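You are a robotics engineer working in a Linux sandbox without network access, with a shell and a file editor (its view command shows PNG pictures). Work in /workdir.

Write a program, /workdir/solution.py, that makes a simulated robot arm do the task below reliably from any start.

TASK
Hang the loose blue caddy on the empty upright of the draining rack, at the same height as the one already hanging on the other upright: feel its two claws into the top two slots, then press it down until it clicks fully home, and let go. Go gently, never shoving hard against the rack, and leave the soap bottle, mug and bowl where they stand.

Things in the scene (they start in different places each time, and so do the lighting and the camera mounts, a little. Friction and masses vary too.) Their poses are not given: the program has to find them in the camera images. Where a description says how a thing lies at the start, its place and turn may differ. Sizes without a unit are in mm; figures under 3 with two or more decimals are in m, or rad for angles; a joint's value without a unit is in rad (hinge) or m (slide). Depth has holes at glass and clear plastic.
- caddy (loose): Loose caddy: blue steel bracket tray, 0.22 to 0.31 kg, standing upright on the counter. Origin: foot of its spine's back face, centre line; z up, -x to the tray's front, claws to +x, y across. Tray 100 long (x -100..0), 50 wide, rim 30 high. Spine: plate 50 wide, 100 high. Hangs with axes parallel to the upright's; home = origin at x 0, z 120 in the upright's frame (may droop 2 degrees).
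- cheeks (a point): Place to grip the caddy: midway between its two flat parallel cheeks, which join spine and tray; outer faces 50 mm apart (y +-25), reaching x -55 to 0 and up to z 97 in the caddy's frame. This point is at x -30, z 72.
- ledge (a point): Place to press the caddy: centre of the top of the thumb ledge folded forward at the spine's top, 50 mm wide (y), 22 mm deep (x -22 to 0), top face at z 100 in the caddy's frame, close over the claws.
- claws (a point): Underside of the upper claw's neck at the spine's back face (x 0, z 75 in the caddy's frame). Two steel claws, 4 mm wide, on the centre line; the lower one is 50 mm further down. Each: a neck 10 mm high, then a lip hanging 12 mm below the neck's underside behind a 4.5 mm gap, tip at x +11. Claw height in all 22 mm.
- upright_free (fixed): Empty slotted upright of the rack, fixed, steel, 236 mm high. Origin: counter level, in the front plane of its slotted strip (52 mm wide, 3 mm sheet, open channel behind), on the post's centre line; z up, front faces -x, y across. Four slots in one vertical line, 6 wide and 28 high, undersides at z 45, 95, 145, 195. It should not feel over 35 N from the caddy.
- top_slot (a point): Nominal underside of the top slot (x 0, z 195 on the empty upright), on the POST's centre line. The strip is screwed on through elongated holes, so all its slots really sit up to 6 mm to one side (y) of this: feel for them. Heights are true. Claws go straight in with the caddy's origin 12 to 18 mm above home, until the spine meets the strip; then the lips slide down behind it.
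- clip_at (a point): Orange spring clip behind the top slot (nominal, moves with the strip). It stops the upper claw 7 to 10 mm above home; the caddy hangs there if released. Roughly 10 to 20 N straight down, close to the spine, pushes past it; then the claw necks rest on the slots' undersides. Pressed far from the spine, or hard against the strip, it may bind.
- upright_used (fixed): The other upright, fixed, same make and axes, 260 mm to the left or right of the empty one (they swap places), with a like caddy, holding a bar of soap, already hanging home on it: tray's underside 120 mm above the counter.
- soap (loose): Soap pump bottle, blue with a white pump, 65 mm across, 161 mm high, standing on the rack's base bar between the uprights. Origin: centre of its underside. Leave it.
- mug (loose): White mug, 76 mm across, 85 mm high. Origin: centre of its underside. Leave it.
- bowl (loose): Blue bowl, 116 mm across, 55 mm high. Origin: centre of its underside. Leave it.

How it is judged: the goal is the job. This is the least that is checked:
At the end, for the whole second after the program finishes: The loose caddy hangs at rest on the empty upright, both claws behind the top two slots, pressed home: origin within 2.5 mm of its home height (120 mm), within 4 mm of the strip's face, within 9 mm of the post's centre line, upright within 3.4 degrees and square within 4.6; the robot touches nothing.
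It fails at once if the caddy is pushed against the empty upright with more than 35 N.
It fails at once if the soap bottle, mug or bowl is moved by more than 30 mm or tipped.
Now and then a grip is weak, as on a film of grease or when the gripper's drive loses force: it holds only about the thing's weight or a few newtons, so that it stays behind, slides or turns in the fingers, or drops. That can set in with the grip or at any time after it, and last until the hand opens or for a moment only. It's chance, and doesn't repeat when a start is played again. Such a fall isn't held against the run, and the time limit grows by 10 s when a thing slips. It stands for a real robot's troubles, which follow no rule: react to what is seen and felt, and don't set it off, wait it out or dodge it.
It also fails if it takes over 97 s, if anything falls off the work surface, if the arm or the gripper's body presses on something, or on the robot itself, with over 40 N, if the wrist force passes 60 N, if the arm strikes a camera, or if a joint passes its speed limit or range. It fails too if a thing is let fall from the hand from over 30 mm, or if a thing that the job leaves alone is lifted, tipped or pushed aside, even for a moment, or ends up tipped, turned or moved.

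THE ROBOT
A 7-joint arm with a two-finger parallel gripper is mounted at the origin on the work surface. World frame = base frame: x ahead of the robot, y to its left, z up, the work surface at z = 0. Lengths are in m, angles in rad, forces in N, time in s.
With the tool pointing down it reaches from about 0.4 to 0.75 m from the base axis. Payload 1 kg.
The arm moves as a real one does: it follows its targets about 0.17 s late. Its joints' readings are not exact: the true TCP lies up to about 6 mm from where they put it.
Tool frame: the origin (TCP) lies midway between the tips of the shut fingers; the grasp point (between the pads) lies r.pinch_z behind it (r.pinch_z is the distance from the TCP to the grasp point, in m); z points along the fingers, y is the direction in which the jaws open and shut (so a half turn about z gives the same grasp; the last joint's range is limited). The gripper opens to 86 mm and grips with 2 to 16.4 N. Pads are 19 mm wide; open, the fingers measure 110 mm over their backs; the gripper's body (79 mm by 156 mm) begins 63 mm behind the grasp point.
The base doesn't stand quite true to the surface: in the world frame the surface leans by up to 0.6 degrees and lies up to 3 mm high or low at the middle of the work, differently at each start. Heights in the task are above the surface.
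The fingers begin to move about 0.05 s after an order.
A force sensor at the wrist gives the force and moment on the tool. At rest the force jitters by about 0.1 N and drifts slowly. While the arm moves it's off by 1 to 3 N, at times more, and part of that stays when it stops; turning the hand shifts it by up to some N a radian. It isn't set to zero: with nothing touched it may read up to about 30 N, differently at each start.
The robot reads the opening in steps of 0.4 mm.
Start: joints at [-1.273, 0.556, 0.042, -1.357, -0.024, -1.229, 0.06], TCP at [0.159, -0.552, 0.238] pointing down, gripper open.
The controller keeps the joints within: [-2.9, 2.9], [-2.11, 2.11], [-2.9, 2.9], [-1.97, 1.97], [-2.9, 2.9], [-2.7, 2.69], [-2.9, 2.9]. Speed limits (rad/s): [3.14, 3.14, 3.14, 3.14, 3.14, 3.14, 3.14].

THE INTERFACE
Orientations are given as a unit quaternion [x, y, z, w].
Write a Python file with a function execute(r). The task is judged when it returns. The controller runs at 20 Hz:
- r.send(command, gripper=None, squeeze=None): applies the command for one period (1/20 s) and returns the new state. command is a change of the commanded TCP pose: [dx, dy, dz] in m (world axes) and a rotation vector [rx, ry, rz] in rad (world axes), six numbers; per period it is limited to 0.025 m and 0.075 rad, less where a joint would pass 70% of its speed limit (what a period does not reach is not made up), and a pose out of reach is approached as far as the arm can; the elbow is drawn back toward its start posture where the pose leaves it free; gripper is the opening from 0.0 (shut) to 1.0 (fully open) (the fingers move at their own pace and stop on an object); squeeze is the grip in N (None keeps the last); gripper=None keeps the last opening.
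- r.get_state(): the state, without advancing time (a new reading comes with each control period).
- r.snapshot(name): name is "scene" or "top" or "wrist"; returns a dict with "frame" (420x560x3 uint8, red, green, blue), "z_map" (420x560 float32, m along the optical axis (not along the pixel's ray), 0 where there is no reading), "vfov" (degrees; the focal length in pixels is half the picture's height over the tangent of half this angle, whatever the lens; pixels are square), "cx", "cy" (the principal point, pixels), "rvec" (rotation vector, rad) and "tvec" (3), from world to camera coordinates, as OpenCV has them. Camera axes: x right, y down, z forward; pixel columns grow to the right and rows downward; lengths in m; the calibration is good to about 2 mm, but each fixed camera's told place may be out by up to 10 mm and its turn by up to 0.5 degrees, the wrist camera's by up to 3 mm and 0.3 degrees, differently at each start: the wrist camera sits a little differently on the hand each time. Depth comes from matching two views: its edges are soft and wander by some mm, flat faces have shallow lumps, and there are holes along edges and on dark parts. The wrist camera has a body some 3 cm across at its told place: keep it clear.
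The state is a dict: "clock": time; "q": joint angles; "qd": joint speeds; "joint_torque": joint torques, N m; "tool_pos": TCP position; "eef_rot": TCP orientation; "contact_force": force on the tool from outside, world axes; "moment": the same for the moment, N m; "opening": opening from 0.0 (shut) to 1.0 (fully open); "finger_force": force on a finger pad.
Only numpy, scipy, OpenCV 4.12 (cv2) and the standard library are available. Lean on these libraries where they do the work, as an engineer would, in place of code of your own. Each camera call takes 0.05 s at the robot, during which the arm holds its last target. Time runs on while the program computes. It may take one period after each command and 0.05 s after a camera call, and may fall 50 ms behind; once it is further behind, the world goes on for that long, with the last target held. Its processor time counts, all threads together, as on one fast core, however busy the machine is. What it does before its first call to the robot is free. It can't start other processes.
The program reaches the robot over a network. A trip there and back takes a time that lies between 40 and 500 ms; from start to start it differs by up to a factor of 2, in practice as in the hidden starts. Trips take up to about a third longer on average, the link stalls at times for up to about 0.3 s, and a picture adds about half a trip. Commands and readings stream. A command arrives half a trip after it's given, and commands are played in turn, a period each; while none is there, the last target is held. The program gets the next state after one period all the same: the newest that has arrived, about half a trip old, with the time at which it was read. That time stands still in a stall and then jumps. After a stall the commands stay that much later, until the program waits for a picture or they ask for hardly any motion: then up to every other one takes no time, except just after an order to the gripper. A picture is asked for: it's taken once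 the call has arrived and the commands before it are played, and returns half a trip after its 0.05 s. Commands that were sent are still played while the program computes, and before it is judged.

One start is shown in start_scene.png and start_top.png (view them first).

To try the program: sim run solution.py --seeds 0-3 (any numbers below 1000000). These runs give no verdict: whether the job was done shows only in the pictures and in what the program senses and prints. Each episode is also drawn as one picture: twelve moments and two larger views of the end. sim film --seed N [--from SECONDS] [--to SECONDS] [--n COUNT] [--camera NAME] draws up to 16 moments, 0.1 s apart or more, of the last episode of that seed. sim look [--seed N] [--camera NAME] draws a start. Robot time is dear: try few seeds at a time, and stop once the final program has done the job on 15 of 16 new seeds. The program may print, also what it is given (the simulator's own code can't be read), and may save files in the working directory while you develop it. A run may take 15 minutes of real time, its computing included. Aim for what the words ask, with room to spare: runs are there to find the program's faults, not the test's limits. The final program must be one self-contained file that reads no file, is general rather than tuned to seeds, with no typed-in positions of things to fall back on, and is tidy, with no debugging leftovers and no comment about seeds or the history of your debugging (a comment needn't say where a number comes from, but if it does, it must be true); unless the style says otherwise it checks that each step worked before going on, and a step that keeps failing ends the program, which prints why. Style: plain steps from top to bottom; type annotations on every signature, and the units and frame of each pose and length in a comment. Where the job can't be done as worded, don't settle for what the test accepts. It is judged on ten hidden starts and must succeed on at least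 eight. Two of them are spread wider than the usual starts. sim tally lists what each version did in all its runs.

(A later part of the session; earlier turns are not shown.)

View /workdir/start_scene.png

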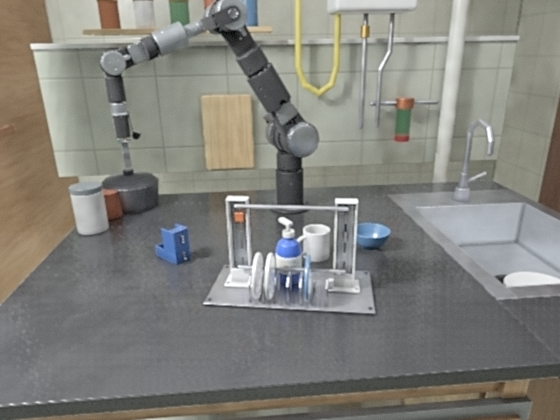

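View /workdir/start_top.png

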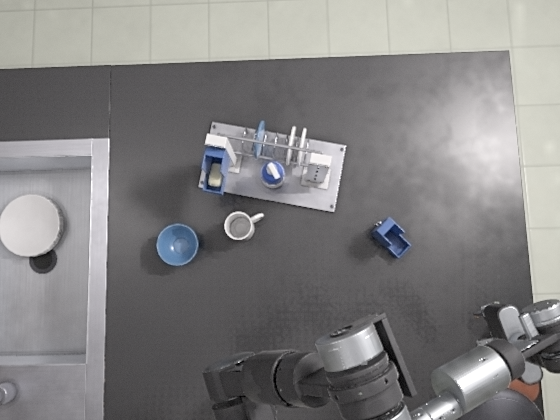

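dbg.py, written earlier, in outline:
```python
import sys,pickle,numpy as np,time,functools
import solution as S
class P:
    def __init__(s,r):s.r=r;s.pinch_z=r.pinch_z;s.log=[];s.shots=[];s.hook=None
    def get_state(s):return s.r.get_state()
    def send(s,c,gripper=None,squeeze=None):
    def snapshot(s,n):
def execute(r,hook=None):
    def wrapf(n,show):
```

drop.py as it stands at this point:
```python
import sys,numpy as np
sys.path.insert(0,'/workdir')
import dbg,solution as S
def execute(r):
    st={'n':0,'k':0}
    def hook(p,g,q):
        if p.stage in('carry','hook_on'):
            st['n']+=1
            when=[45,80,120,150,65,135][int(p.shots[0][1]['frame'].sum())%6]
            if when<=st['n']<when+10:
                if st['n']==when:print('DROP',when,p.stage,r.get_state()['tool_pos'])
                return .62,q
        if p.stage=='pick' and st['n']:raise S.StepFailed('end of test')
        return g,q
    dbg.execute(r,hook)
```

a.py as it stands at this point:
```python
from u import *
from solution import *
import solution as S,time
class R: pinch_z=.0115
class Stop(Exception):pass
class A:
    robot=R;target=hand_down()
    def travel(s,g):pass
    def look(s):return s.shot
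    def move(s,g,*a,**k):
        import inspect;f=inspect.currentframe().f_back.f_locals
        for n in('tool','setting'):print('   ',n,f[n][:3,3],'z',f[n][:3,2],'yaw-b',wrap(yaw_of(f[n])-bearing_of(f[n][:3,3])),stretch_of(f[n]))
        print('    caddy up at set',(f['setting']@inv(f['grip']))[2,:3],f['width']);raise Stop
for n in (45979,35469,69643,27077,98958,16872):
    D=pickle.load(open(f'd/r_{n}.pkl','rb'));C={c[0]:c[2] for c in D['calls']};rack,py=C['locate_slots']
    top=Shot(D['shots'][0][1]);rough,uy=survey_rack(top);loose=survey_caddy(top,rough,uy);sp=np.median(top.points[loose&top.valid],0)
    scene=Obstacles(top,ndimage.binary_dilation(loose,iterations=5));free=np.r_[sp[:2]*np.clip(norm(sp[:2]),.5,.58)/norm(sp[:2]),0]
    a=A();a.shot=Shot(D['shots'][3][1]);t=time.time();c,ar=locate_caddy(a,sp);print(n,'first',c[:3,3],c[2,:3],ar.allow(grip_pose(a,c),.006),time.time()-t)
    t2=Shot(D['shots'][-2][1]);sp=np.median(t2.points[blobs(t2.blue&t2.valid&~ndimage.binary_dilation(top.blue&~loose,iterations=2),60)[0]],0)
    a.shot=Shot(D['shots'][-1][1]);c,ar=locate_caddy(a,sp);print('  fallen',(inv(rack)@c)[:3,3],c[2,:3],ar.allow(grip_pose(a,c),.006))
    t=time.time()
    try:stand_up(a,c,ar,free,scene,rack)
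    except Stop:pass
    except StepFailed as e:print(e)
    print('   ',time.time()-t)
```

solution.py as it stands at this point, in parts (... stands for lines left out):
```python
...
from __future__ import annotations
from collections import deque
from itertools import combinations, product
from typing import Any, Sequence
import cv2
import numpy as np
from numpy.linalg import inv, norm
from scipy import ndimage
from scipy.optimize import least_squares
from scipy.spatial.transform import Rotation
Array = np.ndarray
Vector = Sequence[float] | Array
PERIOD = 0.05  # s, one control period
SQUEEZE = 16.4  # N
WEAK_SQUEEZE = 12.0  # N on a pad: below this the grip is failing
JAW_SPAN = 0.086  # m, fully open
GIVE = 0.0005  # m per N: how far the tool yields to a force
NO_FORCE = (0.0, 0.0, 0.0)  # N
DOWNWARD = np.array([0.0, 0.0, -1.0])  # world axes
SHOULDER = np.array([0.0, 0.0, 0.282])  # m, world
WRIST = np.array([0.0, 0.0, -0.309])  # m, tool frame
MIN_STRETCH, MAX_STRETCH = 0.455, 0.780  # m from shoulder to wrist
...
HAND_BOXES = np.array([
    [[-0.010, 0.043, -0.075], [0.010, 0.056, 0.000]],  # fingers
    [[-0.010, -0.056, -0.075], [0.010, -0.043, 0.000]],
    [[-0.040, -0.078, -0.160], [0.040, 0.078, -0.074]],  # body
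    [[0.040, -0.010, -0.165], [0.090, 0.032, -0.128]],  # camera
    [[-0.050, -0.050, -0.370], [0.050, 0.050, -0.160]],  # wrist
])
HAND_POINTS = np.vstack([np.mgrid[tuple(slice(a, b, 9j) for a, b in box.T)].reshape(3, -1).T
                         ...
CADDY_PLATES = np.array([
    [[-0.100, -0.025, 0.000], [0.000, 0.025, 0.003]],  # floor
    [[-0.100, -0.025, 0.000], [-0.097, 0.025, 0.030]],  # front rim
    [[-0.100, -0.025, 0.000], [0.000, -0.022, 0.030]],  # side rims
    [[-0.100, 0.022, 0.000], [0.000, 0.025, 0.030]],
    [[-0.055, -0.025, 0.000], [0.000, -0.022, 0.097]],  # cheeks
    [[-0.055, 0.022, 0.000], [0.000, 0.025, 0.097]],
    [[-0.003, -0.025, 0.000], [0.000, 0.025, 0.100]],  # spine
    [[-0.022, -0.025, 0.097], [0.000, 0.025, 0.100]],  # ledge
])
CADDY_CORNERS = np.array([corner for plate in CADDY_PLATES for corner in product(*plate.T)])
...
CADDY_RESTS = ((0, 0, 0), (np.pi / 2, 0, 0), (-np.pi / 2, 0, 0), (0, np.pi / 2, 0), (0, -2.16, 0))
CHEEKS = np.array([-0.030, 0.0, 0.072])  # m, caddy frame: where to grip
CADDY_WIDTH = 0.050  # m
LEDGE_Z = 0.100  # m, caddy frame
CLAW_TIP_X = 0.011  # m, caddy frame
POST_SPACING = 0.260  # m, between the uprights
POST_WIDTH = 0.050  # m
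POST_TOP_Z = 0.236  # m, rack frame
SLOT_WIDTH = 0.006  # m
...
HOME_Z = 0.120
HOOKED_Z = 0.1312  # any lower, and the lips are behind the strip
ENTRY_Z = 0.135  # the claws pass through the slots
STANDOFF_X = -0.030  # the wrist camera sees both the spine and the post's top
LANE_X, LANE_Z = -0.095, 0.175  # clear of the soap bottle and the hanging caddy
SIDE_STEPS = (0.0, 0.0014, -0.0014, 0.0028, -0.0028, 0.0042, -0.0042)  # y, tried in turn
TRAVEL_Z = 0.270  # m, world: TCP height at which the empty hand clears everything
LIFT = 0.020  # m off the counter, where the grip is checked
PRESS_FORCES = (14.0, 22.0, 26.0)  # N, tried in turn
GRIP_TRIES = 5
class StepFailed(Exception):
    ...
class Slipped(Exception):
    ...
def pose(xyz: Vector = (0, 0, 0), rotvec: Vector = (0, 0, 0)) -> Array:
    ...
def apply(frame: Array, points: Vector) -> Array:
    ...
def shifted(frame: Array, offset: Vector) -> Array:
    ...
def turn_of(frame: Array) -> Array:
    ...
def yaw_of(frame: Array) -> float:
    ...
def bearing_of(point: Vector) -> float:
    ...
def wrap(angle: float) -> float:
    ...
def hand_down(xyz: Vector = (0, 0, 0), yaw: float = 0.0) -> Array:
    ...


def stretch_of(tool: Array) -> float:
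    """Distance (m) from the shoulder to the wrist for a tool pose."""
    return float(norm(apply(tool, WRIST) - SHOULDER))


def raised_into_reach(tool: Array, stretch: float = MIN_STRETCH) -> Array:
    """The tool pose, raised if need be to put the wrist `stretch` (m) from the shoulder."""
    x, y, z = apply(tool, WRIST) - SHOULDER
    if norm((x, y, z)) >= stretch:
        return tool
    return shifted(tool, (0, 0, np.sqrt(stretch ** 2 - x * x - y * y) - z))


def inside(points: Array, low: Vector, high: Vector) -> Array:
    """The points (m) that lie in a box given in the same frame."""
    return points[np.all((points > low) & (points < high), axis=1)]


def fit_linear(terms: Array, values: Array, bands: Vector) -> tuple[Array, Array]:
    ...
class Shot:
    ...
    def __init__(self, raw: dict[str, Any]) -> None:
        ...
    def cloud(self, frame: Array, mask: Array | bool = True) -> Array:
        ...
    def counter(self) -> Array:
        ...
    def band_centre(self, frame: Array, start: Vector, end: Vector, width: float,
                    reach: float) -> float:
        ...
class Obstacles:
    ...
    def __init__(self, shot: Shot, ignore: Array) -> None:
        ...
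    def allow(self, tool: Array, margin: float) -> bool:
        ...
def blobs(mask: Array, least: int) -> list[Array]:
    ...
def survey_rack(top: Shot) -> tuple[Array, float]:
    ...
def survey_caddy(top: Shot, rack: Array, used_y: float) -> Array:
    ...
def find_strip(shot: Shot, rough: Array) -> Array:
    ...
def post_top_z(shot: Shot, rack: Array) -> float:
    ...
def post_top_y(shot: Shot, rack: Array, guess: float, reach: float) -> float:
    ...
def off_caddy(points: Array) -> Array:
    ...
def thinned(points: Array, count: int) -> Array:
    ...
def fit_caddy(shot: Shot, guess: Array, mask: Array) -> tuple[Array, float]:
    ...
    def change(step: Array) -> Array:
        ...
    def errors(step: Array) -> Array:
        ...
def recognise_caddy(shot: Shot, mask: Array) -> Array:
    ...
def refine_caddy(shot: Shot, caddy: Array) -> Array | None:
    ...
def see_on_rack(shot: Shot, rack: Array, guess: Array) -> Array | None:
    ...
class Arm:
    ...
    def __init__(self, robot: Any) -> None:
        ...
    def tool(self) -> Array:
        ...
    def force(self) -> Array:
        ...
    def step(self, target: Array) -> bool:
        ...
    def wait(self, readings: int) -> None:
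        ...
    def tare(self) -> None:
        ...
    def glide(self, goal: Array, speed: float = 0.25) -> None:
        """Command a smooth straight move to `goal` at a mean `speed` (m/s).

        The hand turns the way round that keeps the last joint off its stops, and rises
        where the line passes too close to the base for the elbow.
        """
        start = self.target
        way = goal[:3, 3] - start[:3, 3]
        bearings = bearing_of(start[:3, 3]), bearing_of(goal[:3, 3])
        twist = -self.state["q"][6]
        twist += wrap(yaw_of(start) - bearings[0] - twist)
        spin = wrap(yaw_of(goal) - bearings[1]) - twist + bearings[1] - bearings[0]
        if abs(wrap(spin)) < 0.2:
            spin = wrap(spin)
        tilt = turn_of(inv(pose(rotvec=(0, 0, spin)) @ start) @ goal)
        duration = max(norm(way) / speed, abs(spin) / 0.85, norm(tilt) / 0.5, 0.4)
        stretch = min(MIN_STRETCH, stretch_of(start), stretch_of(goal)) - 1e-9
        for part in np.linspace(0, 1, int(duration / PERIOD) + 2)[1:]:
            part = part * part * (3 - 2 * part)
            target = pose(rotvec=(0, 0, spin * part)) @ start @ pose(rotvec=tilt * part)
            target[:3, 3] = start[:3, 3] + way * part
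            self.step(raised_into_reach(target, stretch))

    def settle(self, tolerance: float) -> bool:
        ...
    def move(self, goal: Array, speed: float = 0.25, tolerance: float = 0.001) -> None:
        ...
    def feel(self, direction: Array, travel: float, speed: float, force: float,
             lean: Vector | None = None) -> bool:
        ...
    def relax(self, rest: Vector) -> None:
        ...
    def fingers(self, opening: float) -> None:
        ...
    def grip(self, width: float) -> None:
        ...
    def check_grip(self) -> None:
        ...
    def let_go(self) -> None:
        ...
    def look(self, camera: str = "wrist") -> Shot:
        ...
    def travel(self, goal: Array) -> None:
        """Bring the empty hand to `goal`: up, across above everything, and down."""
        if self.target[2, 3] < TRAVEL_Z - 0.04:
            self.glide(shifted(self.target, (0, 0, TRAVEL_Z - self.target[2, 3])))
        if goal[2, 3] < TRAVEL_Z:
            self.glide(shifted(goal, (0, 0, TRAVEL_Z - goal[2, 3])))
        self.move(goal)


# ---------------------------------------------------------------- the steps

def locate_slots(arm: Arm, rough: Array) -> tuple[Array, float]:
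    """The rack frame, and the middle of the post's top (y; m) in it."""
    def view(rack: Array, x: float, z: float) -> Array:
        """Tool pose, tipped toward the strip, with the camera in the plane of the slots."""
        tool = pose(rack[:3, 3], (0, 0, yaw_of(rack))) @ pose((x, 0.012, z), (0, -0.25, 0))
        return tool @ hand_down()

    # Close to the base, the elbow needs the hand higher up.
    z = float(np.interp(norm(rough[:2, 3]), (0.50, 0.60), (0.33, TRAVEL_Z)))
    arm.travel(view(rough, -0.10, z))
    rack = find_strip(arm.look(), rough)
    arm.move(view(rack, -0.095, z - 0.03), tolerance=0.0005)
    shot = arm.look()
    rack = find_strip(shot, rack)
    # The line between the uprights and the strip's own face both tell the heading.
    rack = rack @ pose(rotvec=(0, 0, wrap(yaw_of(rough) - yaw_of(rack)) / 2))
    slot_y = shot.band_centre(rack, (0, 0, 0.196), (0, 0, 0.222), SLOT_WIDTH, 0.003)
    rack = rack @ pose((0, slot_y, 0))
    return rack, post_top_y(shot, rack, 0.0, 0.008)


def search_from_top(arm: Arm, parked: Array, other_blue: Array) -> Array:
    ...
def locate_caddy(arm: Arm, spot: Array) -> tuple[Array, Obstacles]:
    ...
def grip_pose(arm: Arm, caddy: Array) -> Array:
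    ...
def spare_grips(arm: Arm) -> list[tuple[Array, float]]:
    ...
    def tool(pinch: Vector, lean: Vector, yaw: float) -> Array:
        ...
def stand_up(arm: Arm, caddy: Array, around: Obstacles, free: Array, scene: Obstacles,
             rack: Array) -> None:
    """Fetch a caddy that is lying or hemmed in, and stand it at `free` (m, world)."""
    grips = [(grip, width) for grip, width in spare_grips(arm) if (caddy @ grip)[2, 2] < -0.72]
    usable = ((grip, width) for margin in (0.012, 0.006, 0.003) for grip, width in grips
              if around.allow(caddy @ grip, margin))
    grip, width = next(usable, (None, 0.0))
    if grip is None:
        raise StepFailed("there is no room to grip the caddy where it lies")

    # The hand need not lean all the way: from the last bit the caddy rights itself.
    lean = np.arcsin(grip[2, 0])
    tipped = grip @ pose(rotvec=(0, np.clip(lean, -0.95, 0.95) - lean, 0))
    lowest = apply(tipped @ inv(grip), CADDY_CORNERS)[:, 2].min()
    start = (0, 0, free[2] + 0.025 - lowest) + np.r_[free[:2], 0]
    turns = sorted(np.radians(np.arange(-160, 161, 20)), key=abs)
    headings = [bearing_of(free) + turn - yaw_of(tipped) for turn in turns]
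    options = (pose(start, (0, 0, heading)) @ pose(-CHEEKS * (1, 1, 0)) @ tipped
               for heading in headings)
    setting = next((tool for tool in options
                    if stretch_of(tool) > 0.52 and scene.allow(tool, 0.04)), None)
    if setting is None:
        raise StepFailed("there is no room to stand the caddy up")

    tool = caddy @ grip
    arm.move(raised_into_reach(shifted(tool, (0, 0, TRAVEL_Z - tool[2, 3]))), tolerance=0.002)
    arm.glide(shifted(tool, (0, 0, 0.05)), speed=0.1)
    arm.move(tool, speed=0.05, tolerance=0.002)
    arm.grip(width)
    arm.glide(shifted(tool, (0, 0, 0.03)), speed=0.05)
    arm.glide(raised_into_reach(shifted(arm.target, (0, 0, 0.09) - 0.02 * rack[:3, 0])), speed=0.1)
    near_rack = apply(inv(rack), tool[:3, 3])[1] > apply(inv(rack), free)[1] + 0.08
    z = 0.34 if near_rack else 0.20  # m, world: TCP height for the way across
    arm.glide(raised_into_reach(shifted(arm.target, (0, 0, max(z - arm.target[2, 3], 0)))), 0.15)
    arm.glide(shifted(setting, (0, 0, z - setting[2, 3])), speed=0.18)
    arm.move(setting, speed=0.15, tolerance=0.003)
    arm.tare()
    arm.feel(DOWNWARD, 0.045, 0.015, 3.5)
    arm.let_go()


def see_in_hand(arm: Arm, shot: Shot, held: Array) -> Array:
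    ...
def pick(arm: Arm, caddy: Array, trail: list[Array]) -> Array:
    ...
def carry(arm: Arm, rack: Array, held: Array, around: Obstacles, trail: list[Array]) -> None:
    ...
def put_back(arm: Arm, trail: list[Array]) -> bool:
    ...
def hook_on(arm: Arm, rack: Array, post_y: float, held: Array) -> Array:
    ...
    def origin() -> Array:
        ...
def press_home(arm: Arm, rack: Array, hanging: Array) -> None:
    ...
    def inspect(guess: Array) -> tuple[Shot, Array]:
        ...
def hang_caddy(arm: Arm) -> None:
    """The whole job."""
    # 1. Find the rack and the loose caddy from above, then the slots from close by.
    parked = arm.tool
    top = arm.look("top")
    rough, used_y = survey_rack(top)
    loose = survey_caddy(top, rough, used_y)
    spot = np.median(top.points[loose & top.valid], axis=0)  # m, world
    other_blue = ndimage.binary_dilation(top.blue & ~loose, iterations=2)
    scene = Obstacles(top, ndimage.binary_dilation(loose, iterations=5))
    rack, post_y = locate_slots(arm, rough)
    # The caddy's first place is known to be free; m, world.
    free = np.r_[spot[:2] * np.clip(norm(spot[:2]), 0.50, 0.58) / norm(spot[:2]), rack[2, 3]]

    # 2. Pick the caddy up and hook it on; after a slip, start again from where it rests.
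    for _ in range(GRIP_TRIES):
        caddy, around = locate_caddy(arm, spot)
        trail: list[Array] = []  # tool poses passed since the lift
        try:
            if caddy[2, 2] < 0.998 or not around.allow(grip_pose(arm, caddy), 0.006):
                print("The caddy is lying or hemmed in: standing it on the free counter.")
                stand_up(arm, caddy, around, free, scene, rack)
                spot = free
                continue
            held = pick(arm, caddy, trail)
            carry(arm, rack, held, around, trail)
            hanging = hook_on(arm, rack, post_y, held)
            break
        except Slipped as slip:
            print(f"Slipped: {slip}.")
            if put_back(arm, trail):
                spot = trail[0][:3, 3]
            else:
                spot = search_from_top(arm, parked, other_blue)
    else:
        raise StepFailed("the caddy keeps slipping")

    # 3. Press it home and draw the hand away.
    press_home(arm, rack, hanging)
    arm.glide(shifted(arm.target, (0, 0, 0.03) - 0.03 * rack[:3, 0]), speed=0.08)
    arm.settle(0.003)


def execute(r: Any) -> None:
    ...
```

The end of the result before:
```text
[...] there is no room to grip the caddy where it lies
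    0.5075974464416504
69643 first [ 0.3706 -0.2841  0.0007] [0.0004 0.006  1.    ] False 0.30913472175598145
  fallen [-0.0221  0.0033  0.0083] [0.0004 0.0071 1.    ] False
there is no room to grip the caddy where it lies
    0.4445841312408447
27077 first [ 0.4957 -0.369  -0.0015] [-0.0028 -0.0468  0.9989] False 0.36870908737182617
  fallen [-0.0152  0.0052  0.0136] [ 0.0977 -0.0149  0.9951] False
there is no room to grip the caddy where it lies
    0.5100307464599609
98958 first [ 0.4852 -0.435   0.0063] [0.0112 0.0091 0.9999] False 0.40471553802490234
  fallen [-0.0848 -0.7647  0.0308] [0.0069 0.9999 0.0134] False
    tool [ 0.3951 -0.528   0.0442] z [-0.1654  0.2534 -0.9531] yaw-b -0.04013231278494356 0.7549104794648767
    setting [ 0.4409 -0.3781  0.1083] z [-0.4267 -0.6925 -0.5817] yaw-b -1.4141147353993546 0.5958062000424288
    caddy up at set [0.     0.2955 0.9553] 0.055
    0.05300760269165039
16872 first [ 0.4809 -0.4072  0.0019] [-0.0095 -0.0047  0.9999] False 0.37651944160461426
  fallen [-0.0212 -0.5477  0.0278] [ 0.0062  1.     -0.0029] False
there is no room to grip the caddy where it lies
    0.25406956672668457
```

```bash
cd /workdir; cat > b.py <<'E'
exec(open('a.py').read().split('for n in (45979')[0])
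ims=[]
for n,i in ((45979,3),(35469,-1),(16872,-1)):
    D=pickle.load(open(f'd/r_{n}.pkl','rb'));a=A();a.shot=Shot(D['shots'][i][1]);s=D['shots'][i][2]
    c,ar=locate_caddy(a,s['tool_pos']);P=ar.points;im=np.zeros((600,600,3),'u1');P=P[np.argsort(P[:,2])]
    uv=((c[:2,3]-P[:,:2])*1500+300).astype(int);k=((uv>=0)&(uv<599)).all(1)
    col=cv2.applyColorMap(np.clip(P[k,2]*1000,0,255).astype('u1')[:,None],cv2.COLORMAP_TURBO)[:,0]
    for du in(0,1):
      for dv in (0,1):im[uv[k,0]+du,uv[k,1]+dv]=col
    ims.append(im)
cv2.imwrite('m.png',np.hstack(ims))
E
python3 b.py
```

View /workdir/m.png

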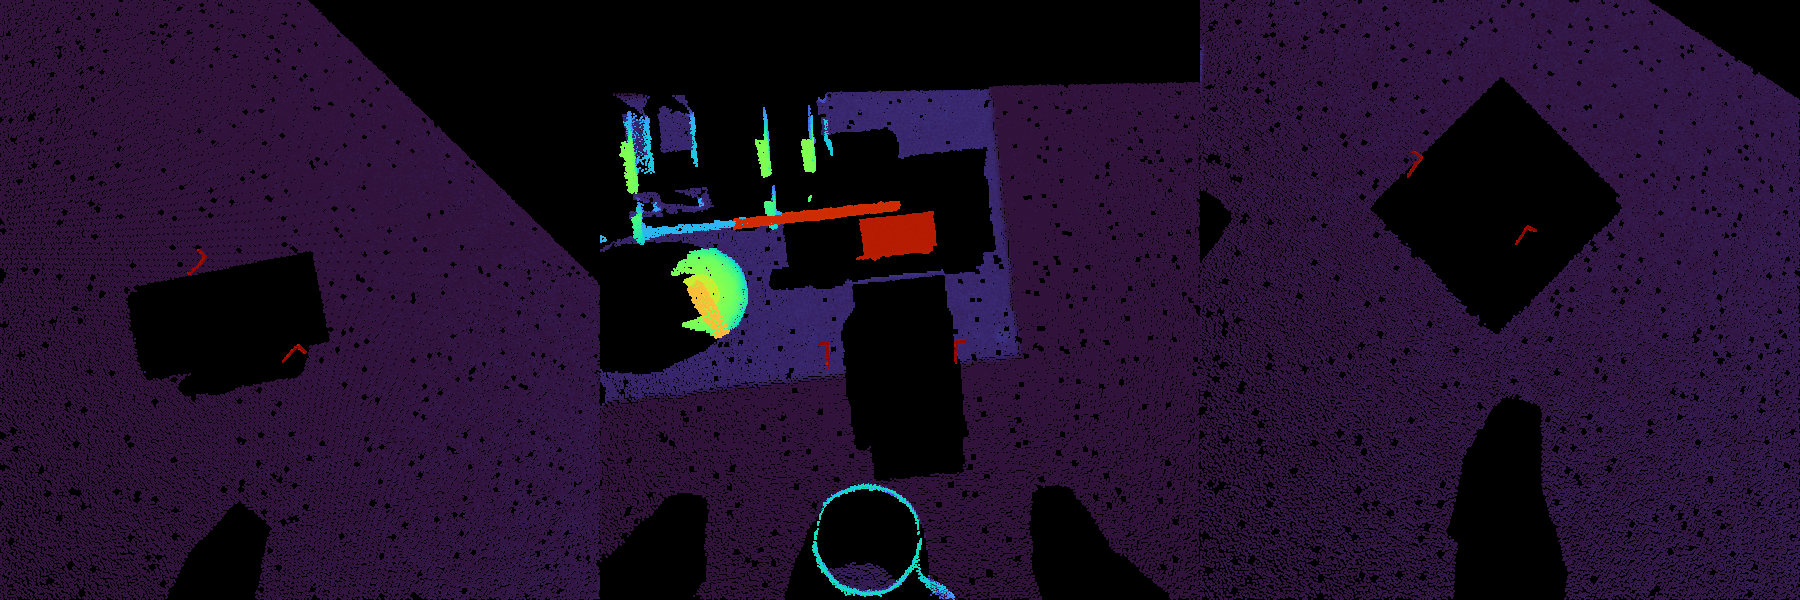

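```bash
cd /workdir; sed -i 's/caddy\[2, 2\] < 0.998/caddy[2, 2] < 0.995/' solution.py
python3 - <<'E'
s=open('a.py').read()
s=s.replace("a.shot=Shot(D['shots'][3][1])","a.shot=sh(D['shots'][3])").replace("a.shot=Shot(D['shots'][-1][1])","a.shot=sh(D['shots'][-1])")
s=s.replace("for n in (45979","""def sh(x):
    s=Shot(x[1]);T=pose(x[2]['tool_pos'],Ro.from_quat(x[2]['eef_rot']).as_rotvec());Q=apply(inv(T),s.points)
    s.valid&=~((Q[...,2]<.015)&(Q[...,0]<.018));return s
for n in (45979""")
open('a.py','w').write(s)
E
python3 a.py
```

```text
45979 first [ 0.4217 -0.4394  0.0008] [0.0082 0.0049 1.    ] True 0.5304017066955566
  fallen [-0.0411 -0.0264  0.0122] [0.0852 0.0294 0.9959] False
    tool [ 0.5622 -0.0041  0.073 ] z [ 0.0882  0.0186 -0.9959] yaw-b 3.02281585120139 0.544079487117199
    setting [ 0.4173 -0.405   0.0895] z [-0. -0. -1.] yaw-b 0.0 0.5931183644283046
    caddy up at set [-0. -0.  1.] 0.05
    0.08158659934997559
35469 first [ 0.4551 -0.4213  0.0017] [0.0071 0.0089 0.9999] True 0.5556507110595703
  fallen [-0.0302  0.001   0.0078] [ 0.0041 -0.0074  1.    ] False
    tool [ 0.5303 -0.0006  0.0724] z [ 0.2505  0.0217 -0.9679] yaw-b -3.0236157376052395 0.4616715689453845
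    setting [ 0.4625 -0.3519  0.0899] z [-0.1969  0.1498 -0.9689] yaw-b 0.0 0.6662913435619838
    caddy up at set [ 0. -0.  1.] 0.05
    0.09991741180419922
69643 first [ 0.3706 -0.2841  0.0007] [0.0004 0.006  1.    ] True 0.2739100456237793
  fallen [-0.0221  0.0033  0.0083] [0.0004 0.0071 1.    ] False
    tool [0.5535 0.1437 0.074 ] z [ 0.2478 -0.0056 -0.9688] yaw-b 2.8357653434468757 0.5068763102256678
    setting [ 0.3617 -0.3469  0.0899] z [-0.1786  0.1712 -0.9689] yaw-b 0.0 0.5874757237921567
    caddy up at set [ 0. -0.  1.] 0.05
    0.10563349723815918
27077 first [ 0.4957 -0.369  -0.0015] [-0.0028 -0.0468  0.9989] True 0.5287036895751953
  fallen [-0.0152  0.0052  0.0136] [ 0.0977 -0.0149  0.9951] False
    tool [0.5295 0.0267 0.0716] z [ 0.0952 -0.0262 -0.9951] yaw-b 2.975015825887252 0.5105486627753116
    setting [ 0.4375 -0.3869  0.0895] z [-0. -0. -1.] yaw-b 0.0 0.5955067170066177
    caddy up at set [0. 0. 1.] 0.05
    0.07836198806762695
98958 first [ 0.4852 -0.435   0.0063] [0.0112 0.0091 0.9999] True 0.48453307151794434
  fallen [-0.0848 -0.7647  0.0308] [0.0069 0.9999 0.0134] True
    tool [ 0.3951 -0.528   0.0442] z [-0.1654  0.2534 -0.9531] yaw-b 3.101460340851924 0.7549104794596014
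    setting [ 0.429  -0.3947  0.1083] z [ 0.1641  0.7967 -0.5817] yaw-b -1.0300681740864648 0.7442506068021713
    caddy up at set [-0.      0.2955  0.9553] 0.055
    0.038459062576293945
16872 first [ 0.4809 -0.4072  0.0019] [-0.0095 -0.0047  0.9999] True 0.44385433197021484
  fallen [-0.0212 -0.5477  0.0278] [ 0.0062  1.     -0.0029] True
    tool [ 0.625  -0.3937  0.0394] z [-0.2302 -0.2196 -0.948 ] yaw-b -1.797099448232599 0.7702889725344865
    setting [ 0.4343 -0.3889  0.1083] z [ 0.1532  0.7989 -0.5817] yaw-b -1.0300681740864648 0.7442506068021713
    caddy up at set [-0.      0.2955  0.9553] 0.055
    0.038413047790527344
```

```bash
cd /workdir; python3 - <<'E'
s=open('solution.py').read()
def rep(a,b,new):
    global s
    i=s.index(a);j=s.index(b,i) if b else len(s);s=s[:i]+new+s[j:]
rep("def raised_into_reach(","def inside(",'''def within_reach(tool: Array, least: float = MIN_STRETCH, most: float = MAX_STRETCH) -> Array:
    """The tool pose, raised or drawn in if need be to keep the stretch in these bounds (m)."""
    x, y, z = apply(tool, WRIST) - SHOULDER
    if norm((x, y, z)) < least:
        return shifted(tool, (0, 0, np.sqrt(least ** 2 - x * x - y * y) - z))
    if norm((x, y, z)) > most:
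        return shifted(tool, np.array([x, y, 0]) * (np.sqrt(most ** 2 - z * z) / norm((x, y)) - 1))
    return tool


''')
s=s.replace("        stretch = min(MIN_STRETCH, stretch_of(start), stretch_of(goal)) - 1e-9\n","        bounds = MIN_STRETCH, MAX_STRETCH, stretch_of(start), stretch_of(goal)\n")
s=s.replace("raised_into_reach(target, stretch)","within_reach(target, min(bounds), max(bounds))").replace("raised_into_reach","within_reach")
s=s.replace("arm.glide(shifted(tool, (0, 0, 0.05)), speed=0.1)","arm.glide(within_reach(shifted(tool, (0, 0, 0.05)), least=0), speed=0.1)")
s=s.replace("arm.glide(shifted(setting, (0, 0, z - setting[2, 3])), speed=0.18)","arm.glide(within_reach(shifted(setting, (0, 0, z - setting[2, 3]))), speed=0.18)")
s=s.replace("self.glide(shifted(self.target, (0, 0, TRAVEL_Z - self.target[2, 3])))","self.glide(within_reach(shifted(self.target, (0, 0, TRAVEL_Z - self.target[2, 3]))))")
open('solution.py','w').write(s)
E
cat > drop.py <<'E'
import sys,numpy as np
sys.path.insert(0,'/workdir')
import dbg,solution as S
def execute(r):
    st={'n':0,'on':False,'id':None}
    def hook(p,g,q):
        s=r.get_state()
        if st['id'] is None:st['id']=int(p.shots[0][1]['frame'].sum())
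        if not st['on'] and p.stage in('carry','hook_on'):
            rack=[c[2] for c in p.calls if c[0]=='locate_slots'][0][0];x=S.apply(np.linalg.inv(rack),s['tool_pos'])
            near=abs(rack[1,3]+0)<.1
            if (near and x[0]>-.065 and abs(x[1])<.02) or (not near and x[2]>.21):st['on']=True;print('DROP',s['clock'],x)
        if st['on']:
            st['n']+=1
            if st['n']<10:return .62,q
        return g,q
    dbg.execute(r,hook)
E
sim run drop.py --seeds 9-13
```

```text
seed 9: ran (36.12 s, 1.07 s of it while the program computed)
  peaks (forces smoothed over 0.04 s; joint_speed as a share of its limit): {'wrist_N': 4.03, 'joint_speed': 0.35}
  printed:
      [7.3] locate_slots done (array([ 0.592,  0.005, -0.   ]), 0.115, -0.0039)
      [10.3] locate_caddy done (array([ 0.46 , -0.423,  0.001]), -2.44, array([-0.03,  0.03,  1.  ]))
      [16.4] inhand [-0.3 -1.7 13.2] [ 0.69 -0.4   0.11]
      [16.4] pick done 
      [22.7] carry done 
    DROP 23.95 [-0.0626857   0.00168724  0.1948292 ]
      [25.1] hook_on raised Slipped('the caddy left the fingers')
    Slipped: the caddy left the fingers.
      [25.1] put_back done 
      [30.5] search_from_top done 
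      [34.3] locate_caddy done (array([0.55 , 0.031, 0.038]), 0.18, array([ 0.08, -1.  , -0.  ]))
    The caddy is lying or hemmed in: standing it on the free counter.
      [34.7] stand_up raised StepFailed('there is no room to grip the caddy where it lies')
    Stopped: there is no room to grip the caddy where it lies.
    id 35469
seed 10: ran (77.54 s, 1.7 s of it while the program computed)
  peaks (forces smoothed over 0.04 s; joint_speed as a share of its limit): {'wrist_N': 15.67, 'joint_speed': 0.6}
  printed:
      [7.0] locate_slots done (array([0.606, 0.136, 0.001]), -0.148, -0.0033)
      [10.2] locate_caddy done (array([ 0.367, -0.284,  0.   ]), 1.16, array([-0.01, -0.  ,  1.  ]))
      [16.5] inhand [-0.5  2.4 11.9] [-1.16 -0.16  0.05]
      [16.5] pick done 
    DROP 19.1333 [-0.18774102 -0.48205741  0.21080809]
      [19.8] carry raised Slipped('the caddy left the fingers')
    Slipped: the caddy left the fingers.
      [19.8] put_back done 
      [23.5] search_from_top done 
      [26.2] locate_caddy done (array([ 0.418, -0.311,  0.028]), -2.32, array([ 0.01, -1.  , -0.  ]))
    The caddy is lying or hemmed in: standing it on the free counter.
      [41.2] stand_up done 
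      [45.0] locate_caddy done (array([ 0.388, -0.364,  0.   ]), -0.97, array([-0.01, -0.  ,  1.  ]))
      [50.8] inhand [-0.4  2.2 12.4] [-0.83 -0.29 -0.03]
      [50.8] pick done 
      [55.6] carry done 
      [58.2] inhand [-0.1  2.  10.7] [ 0.03 -0.46 -0.01]
      [66.6] onrack ([-2.2, -0.3, 127.3], [0.4, 0.3, 0.4])
      [66.6] hook_on done 
      [69.2] onrack ([-1.4, -0.8, 126.8], [0.1, 0.5, -0.8])
      [75.3] onrack ([-0.2, -0.7, 120.2], [0.3, -1.3, -1.4])
    Pressed with 14 N: +0.2 mm from home.
      [75.3] press_home done 
    The caddy hangs home.
    id 69643
seed 11: ran (90.32 s, 1.37 s of it while the program computed)
  peaks (forces smoothed over 0.04 s; joint_speed as a share of its limit): {'wrist_N': 16.06, 'joint_speed': 0.42}
  printed:
      [8.0] locate_slots done (array([ 0.583,  0.013, -0.003]), -0.211, 0.0024)
      [11.3] locate_caddy done (array([ 0.493, -0.366, -0.002]), 0.66, array([-0.01, -0.02,  1.  ]))
      [16.9] inhand [ 0.3 -0.5 12.1] [-1.47 -0.11  0.18]
      [16.9] pick done 
      [21.4] carry done 
    DROP 22.65 [-0.06490879  0.00047199  0.19720207]
      [23.4] hook_on raised Slipped('the caddy left the fingers')
    Slipped: the caddy left the fingers.
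      [23.4] put_back done 
      [29.0] search_from_top done 
      [32.8] locate_caddy done (array([0.552, 0.033, 0.008]), -0.08, array([ 0.05, -0.01,  1.  ]))
    The caddy is lying or hemmed in: standing it on the free counter.
      [52.1] stand_up done 
      [54.5] locate_caddy done (array([ 0.406, -0.366, -0.002]), 2.44, array([-0.01,  0.  ,  1.  ]))
      [61.7] inhand [ 0.4 -0.5 11. ] [ 0.43  0.9  -0.12]
      [61.7] pick done 
      [69.4] carry done 
      [71.8] inhand [ 0.2 -1.1 11.3] [ 0.05  0.98 -0.22]
      [79.5] onrack ([-1.5, 1.2, 126.2], [0.2, 0.5, 0.6])
      [79.5] hook_on done 
      [82.0] onrack ([-1.7, 0.8, 126.1], [0.3, 0.6, -0.5])
      [88.1] onrack ([-0.6, 1.1, 120.2], [0.3, -1.2, -0.4])
    Pressed with 14 N: +0.2 mm from home.
      [88.1] press_home done 
    The caddy hangs home.
    id 27077
seed 12: ran (83.56 s, 1.02 s of it while the program computed)
  peaks (forces smoothed over 0.04 s; joint_speed as a share of its limit): {'wrist_N': 17.68, 'joint_speed': 0.46}
  printed:
      [9.8] locate_slots done (array([0.568, 0.295, 0.004]), -0.143, 0.0028)
      [13.6] locate_caddy done (array([ 0.487, -0.434,  0.006]), -0.62, array([0.01, 0.  , 1.  ]))
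      [17.9] inhand [-0.4  0.3 11.5] [ 0.13 -0.83 -0.12]
      [17.9] pick done 
    DROP 19.825 [-0.07422324 -0.71990021  0.21233304]
      [20.5] carry raised Slipped('the caddy left the fingers')
    Slipped: the caddy left the fingers.
      [20.5] put_back done 
      [23.9] search_from_top done 
      [26.5] locate_caddy done (array([ 0.374, -0.368,  0.033]), -1.88, array([ 0.  , -1.  , -0.03]))
    The caddy is lying or hemmed in: standing it on the free counter.
      [41.7] stand_up done 
      [45.8] locate_caddy done (array([ 0.405, -0.378,  0.005]), 2.57, array([-0.03,  0.  ,  1.  ]))
      [51.4] inhand [ 0.6  0.4 11.2] [0.21 0.85 0.53]
      [51.4] pick done 
      [60.6] carry done 
      [62.6] inhand [ 0.5  0.  11.4] [0.08 0.82 0.45]
      [71.2] onrack ([-0.2, -0.2, 128.1], [-0.1, -0.0, -0.4])
      [71.2] hook_on done 
      [73.7] onrack ([-0.7, 1.0, 127.5], [0.2, 0.6, 0.0])
      [81.3] onrack ([2.6, -0.5, 120.5], [0.5, -3.0, -1.8])
    Pressed with 14 N: +0.5 mm from home.
      [81.3] press_home done 
    The caddy hangs home.
    id 98958
seed 13: ran (83.92 s, 1.48 s of it while the program computed)
  peaks (forces smoothed over 0.04 s; joint_speed as a share of its limit): {'wrist_N': 15.78, 'joint_speed': 0.48}
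  printed:
      [7.0] locate_slots done (array([0.636, 0.114, 0.004]), -0.113, 0.0007)
      [10.3] locate_caddy done (array([ 0.484, -0.405,  0.002]), 1.62, array([-0.01, -0.02,  1.  ]))
      [17.1] inhand [-0.6 -1.1 11.4] [ 0.42  0.22 -0.46]
      [17.1] pick done 
    DROP 20.3 [-0.10831048 -0.56183426  0.21477612]
      [21.1] carry raised Slipped('the caddy left the fingers')
    Slipped: the caddy left the fingers.
      [21.1] put_back done 
      [25.3] search_from_top done 
      [28.1] locate_caddy done (array([ 0.554, -0.413,  0.03 ]), 2.54, array([-0.01,  1.  , -0.  ]))
    The caddy is lying or hemmed in: standing it on the free counter.
      [43.7] stand_up done 
      [48.1] locate_caddy done (array([ 0.409, -0.369,  0.002]), 2.96, array([-0.,  0.,  1.]))
      [53.5] inhand [ 0.  -1.6 13.1] [ 0.46  0.04 -0.3 ]
      [53.5] pick done 
      [61.1] carry done 
      [63.4] inhand [-0.2 -1.4 13.4] [ 0.76 -0.05 -0.08]
      [71.9] onrack ([-0.3, -0.6, 126.4], [-0.4, -0.5, -0.5])
      [71.9] hook_on done 
      [74.6] onrack ([1.2, -0.9, 126.8], [-0.1, -1.2, -1.2])
      [81.7] onrack ([1.3, 0.1, 120.2], [0.7, -1.1, -0.7])
    Pressed with 14 N: +0.2 mm from home.
      [81.7] press_home done 
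    The caddy hangs home.
    id 16872
seed 9 drawn, picture: /workdir/pics/film_29_9.png
seed 10 drawn, picture: /workdir/pics/film_29_10.png
seed 11 drawn, picture: /workdir/pics/film_29_11.png
seed 12 drawn, picture: /workdir/pics/film_29_12.png
seed 13 drawn, picture: /workdir/pics/film_29_13.png
5 run
```

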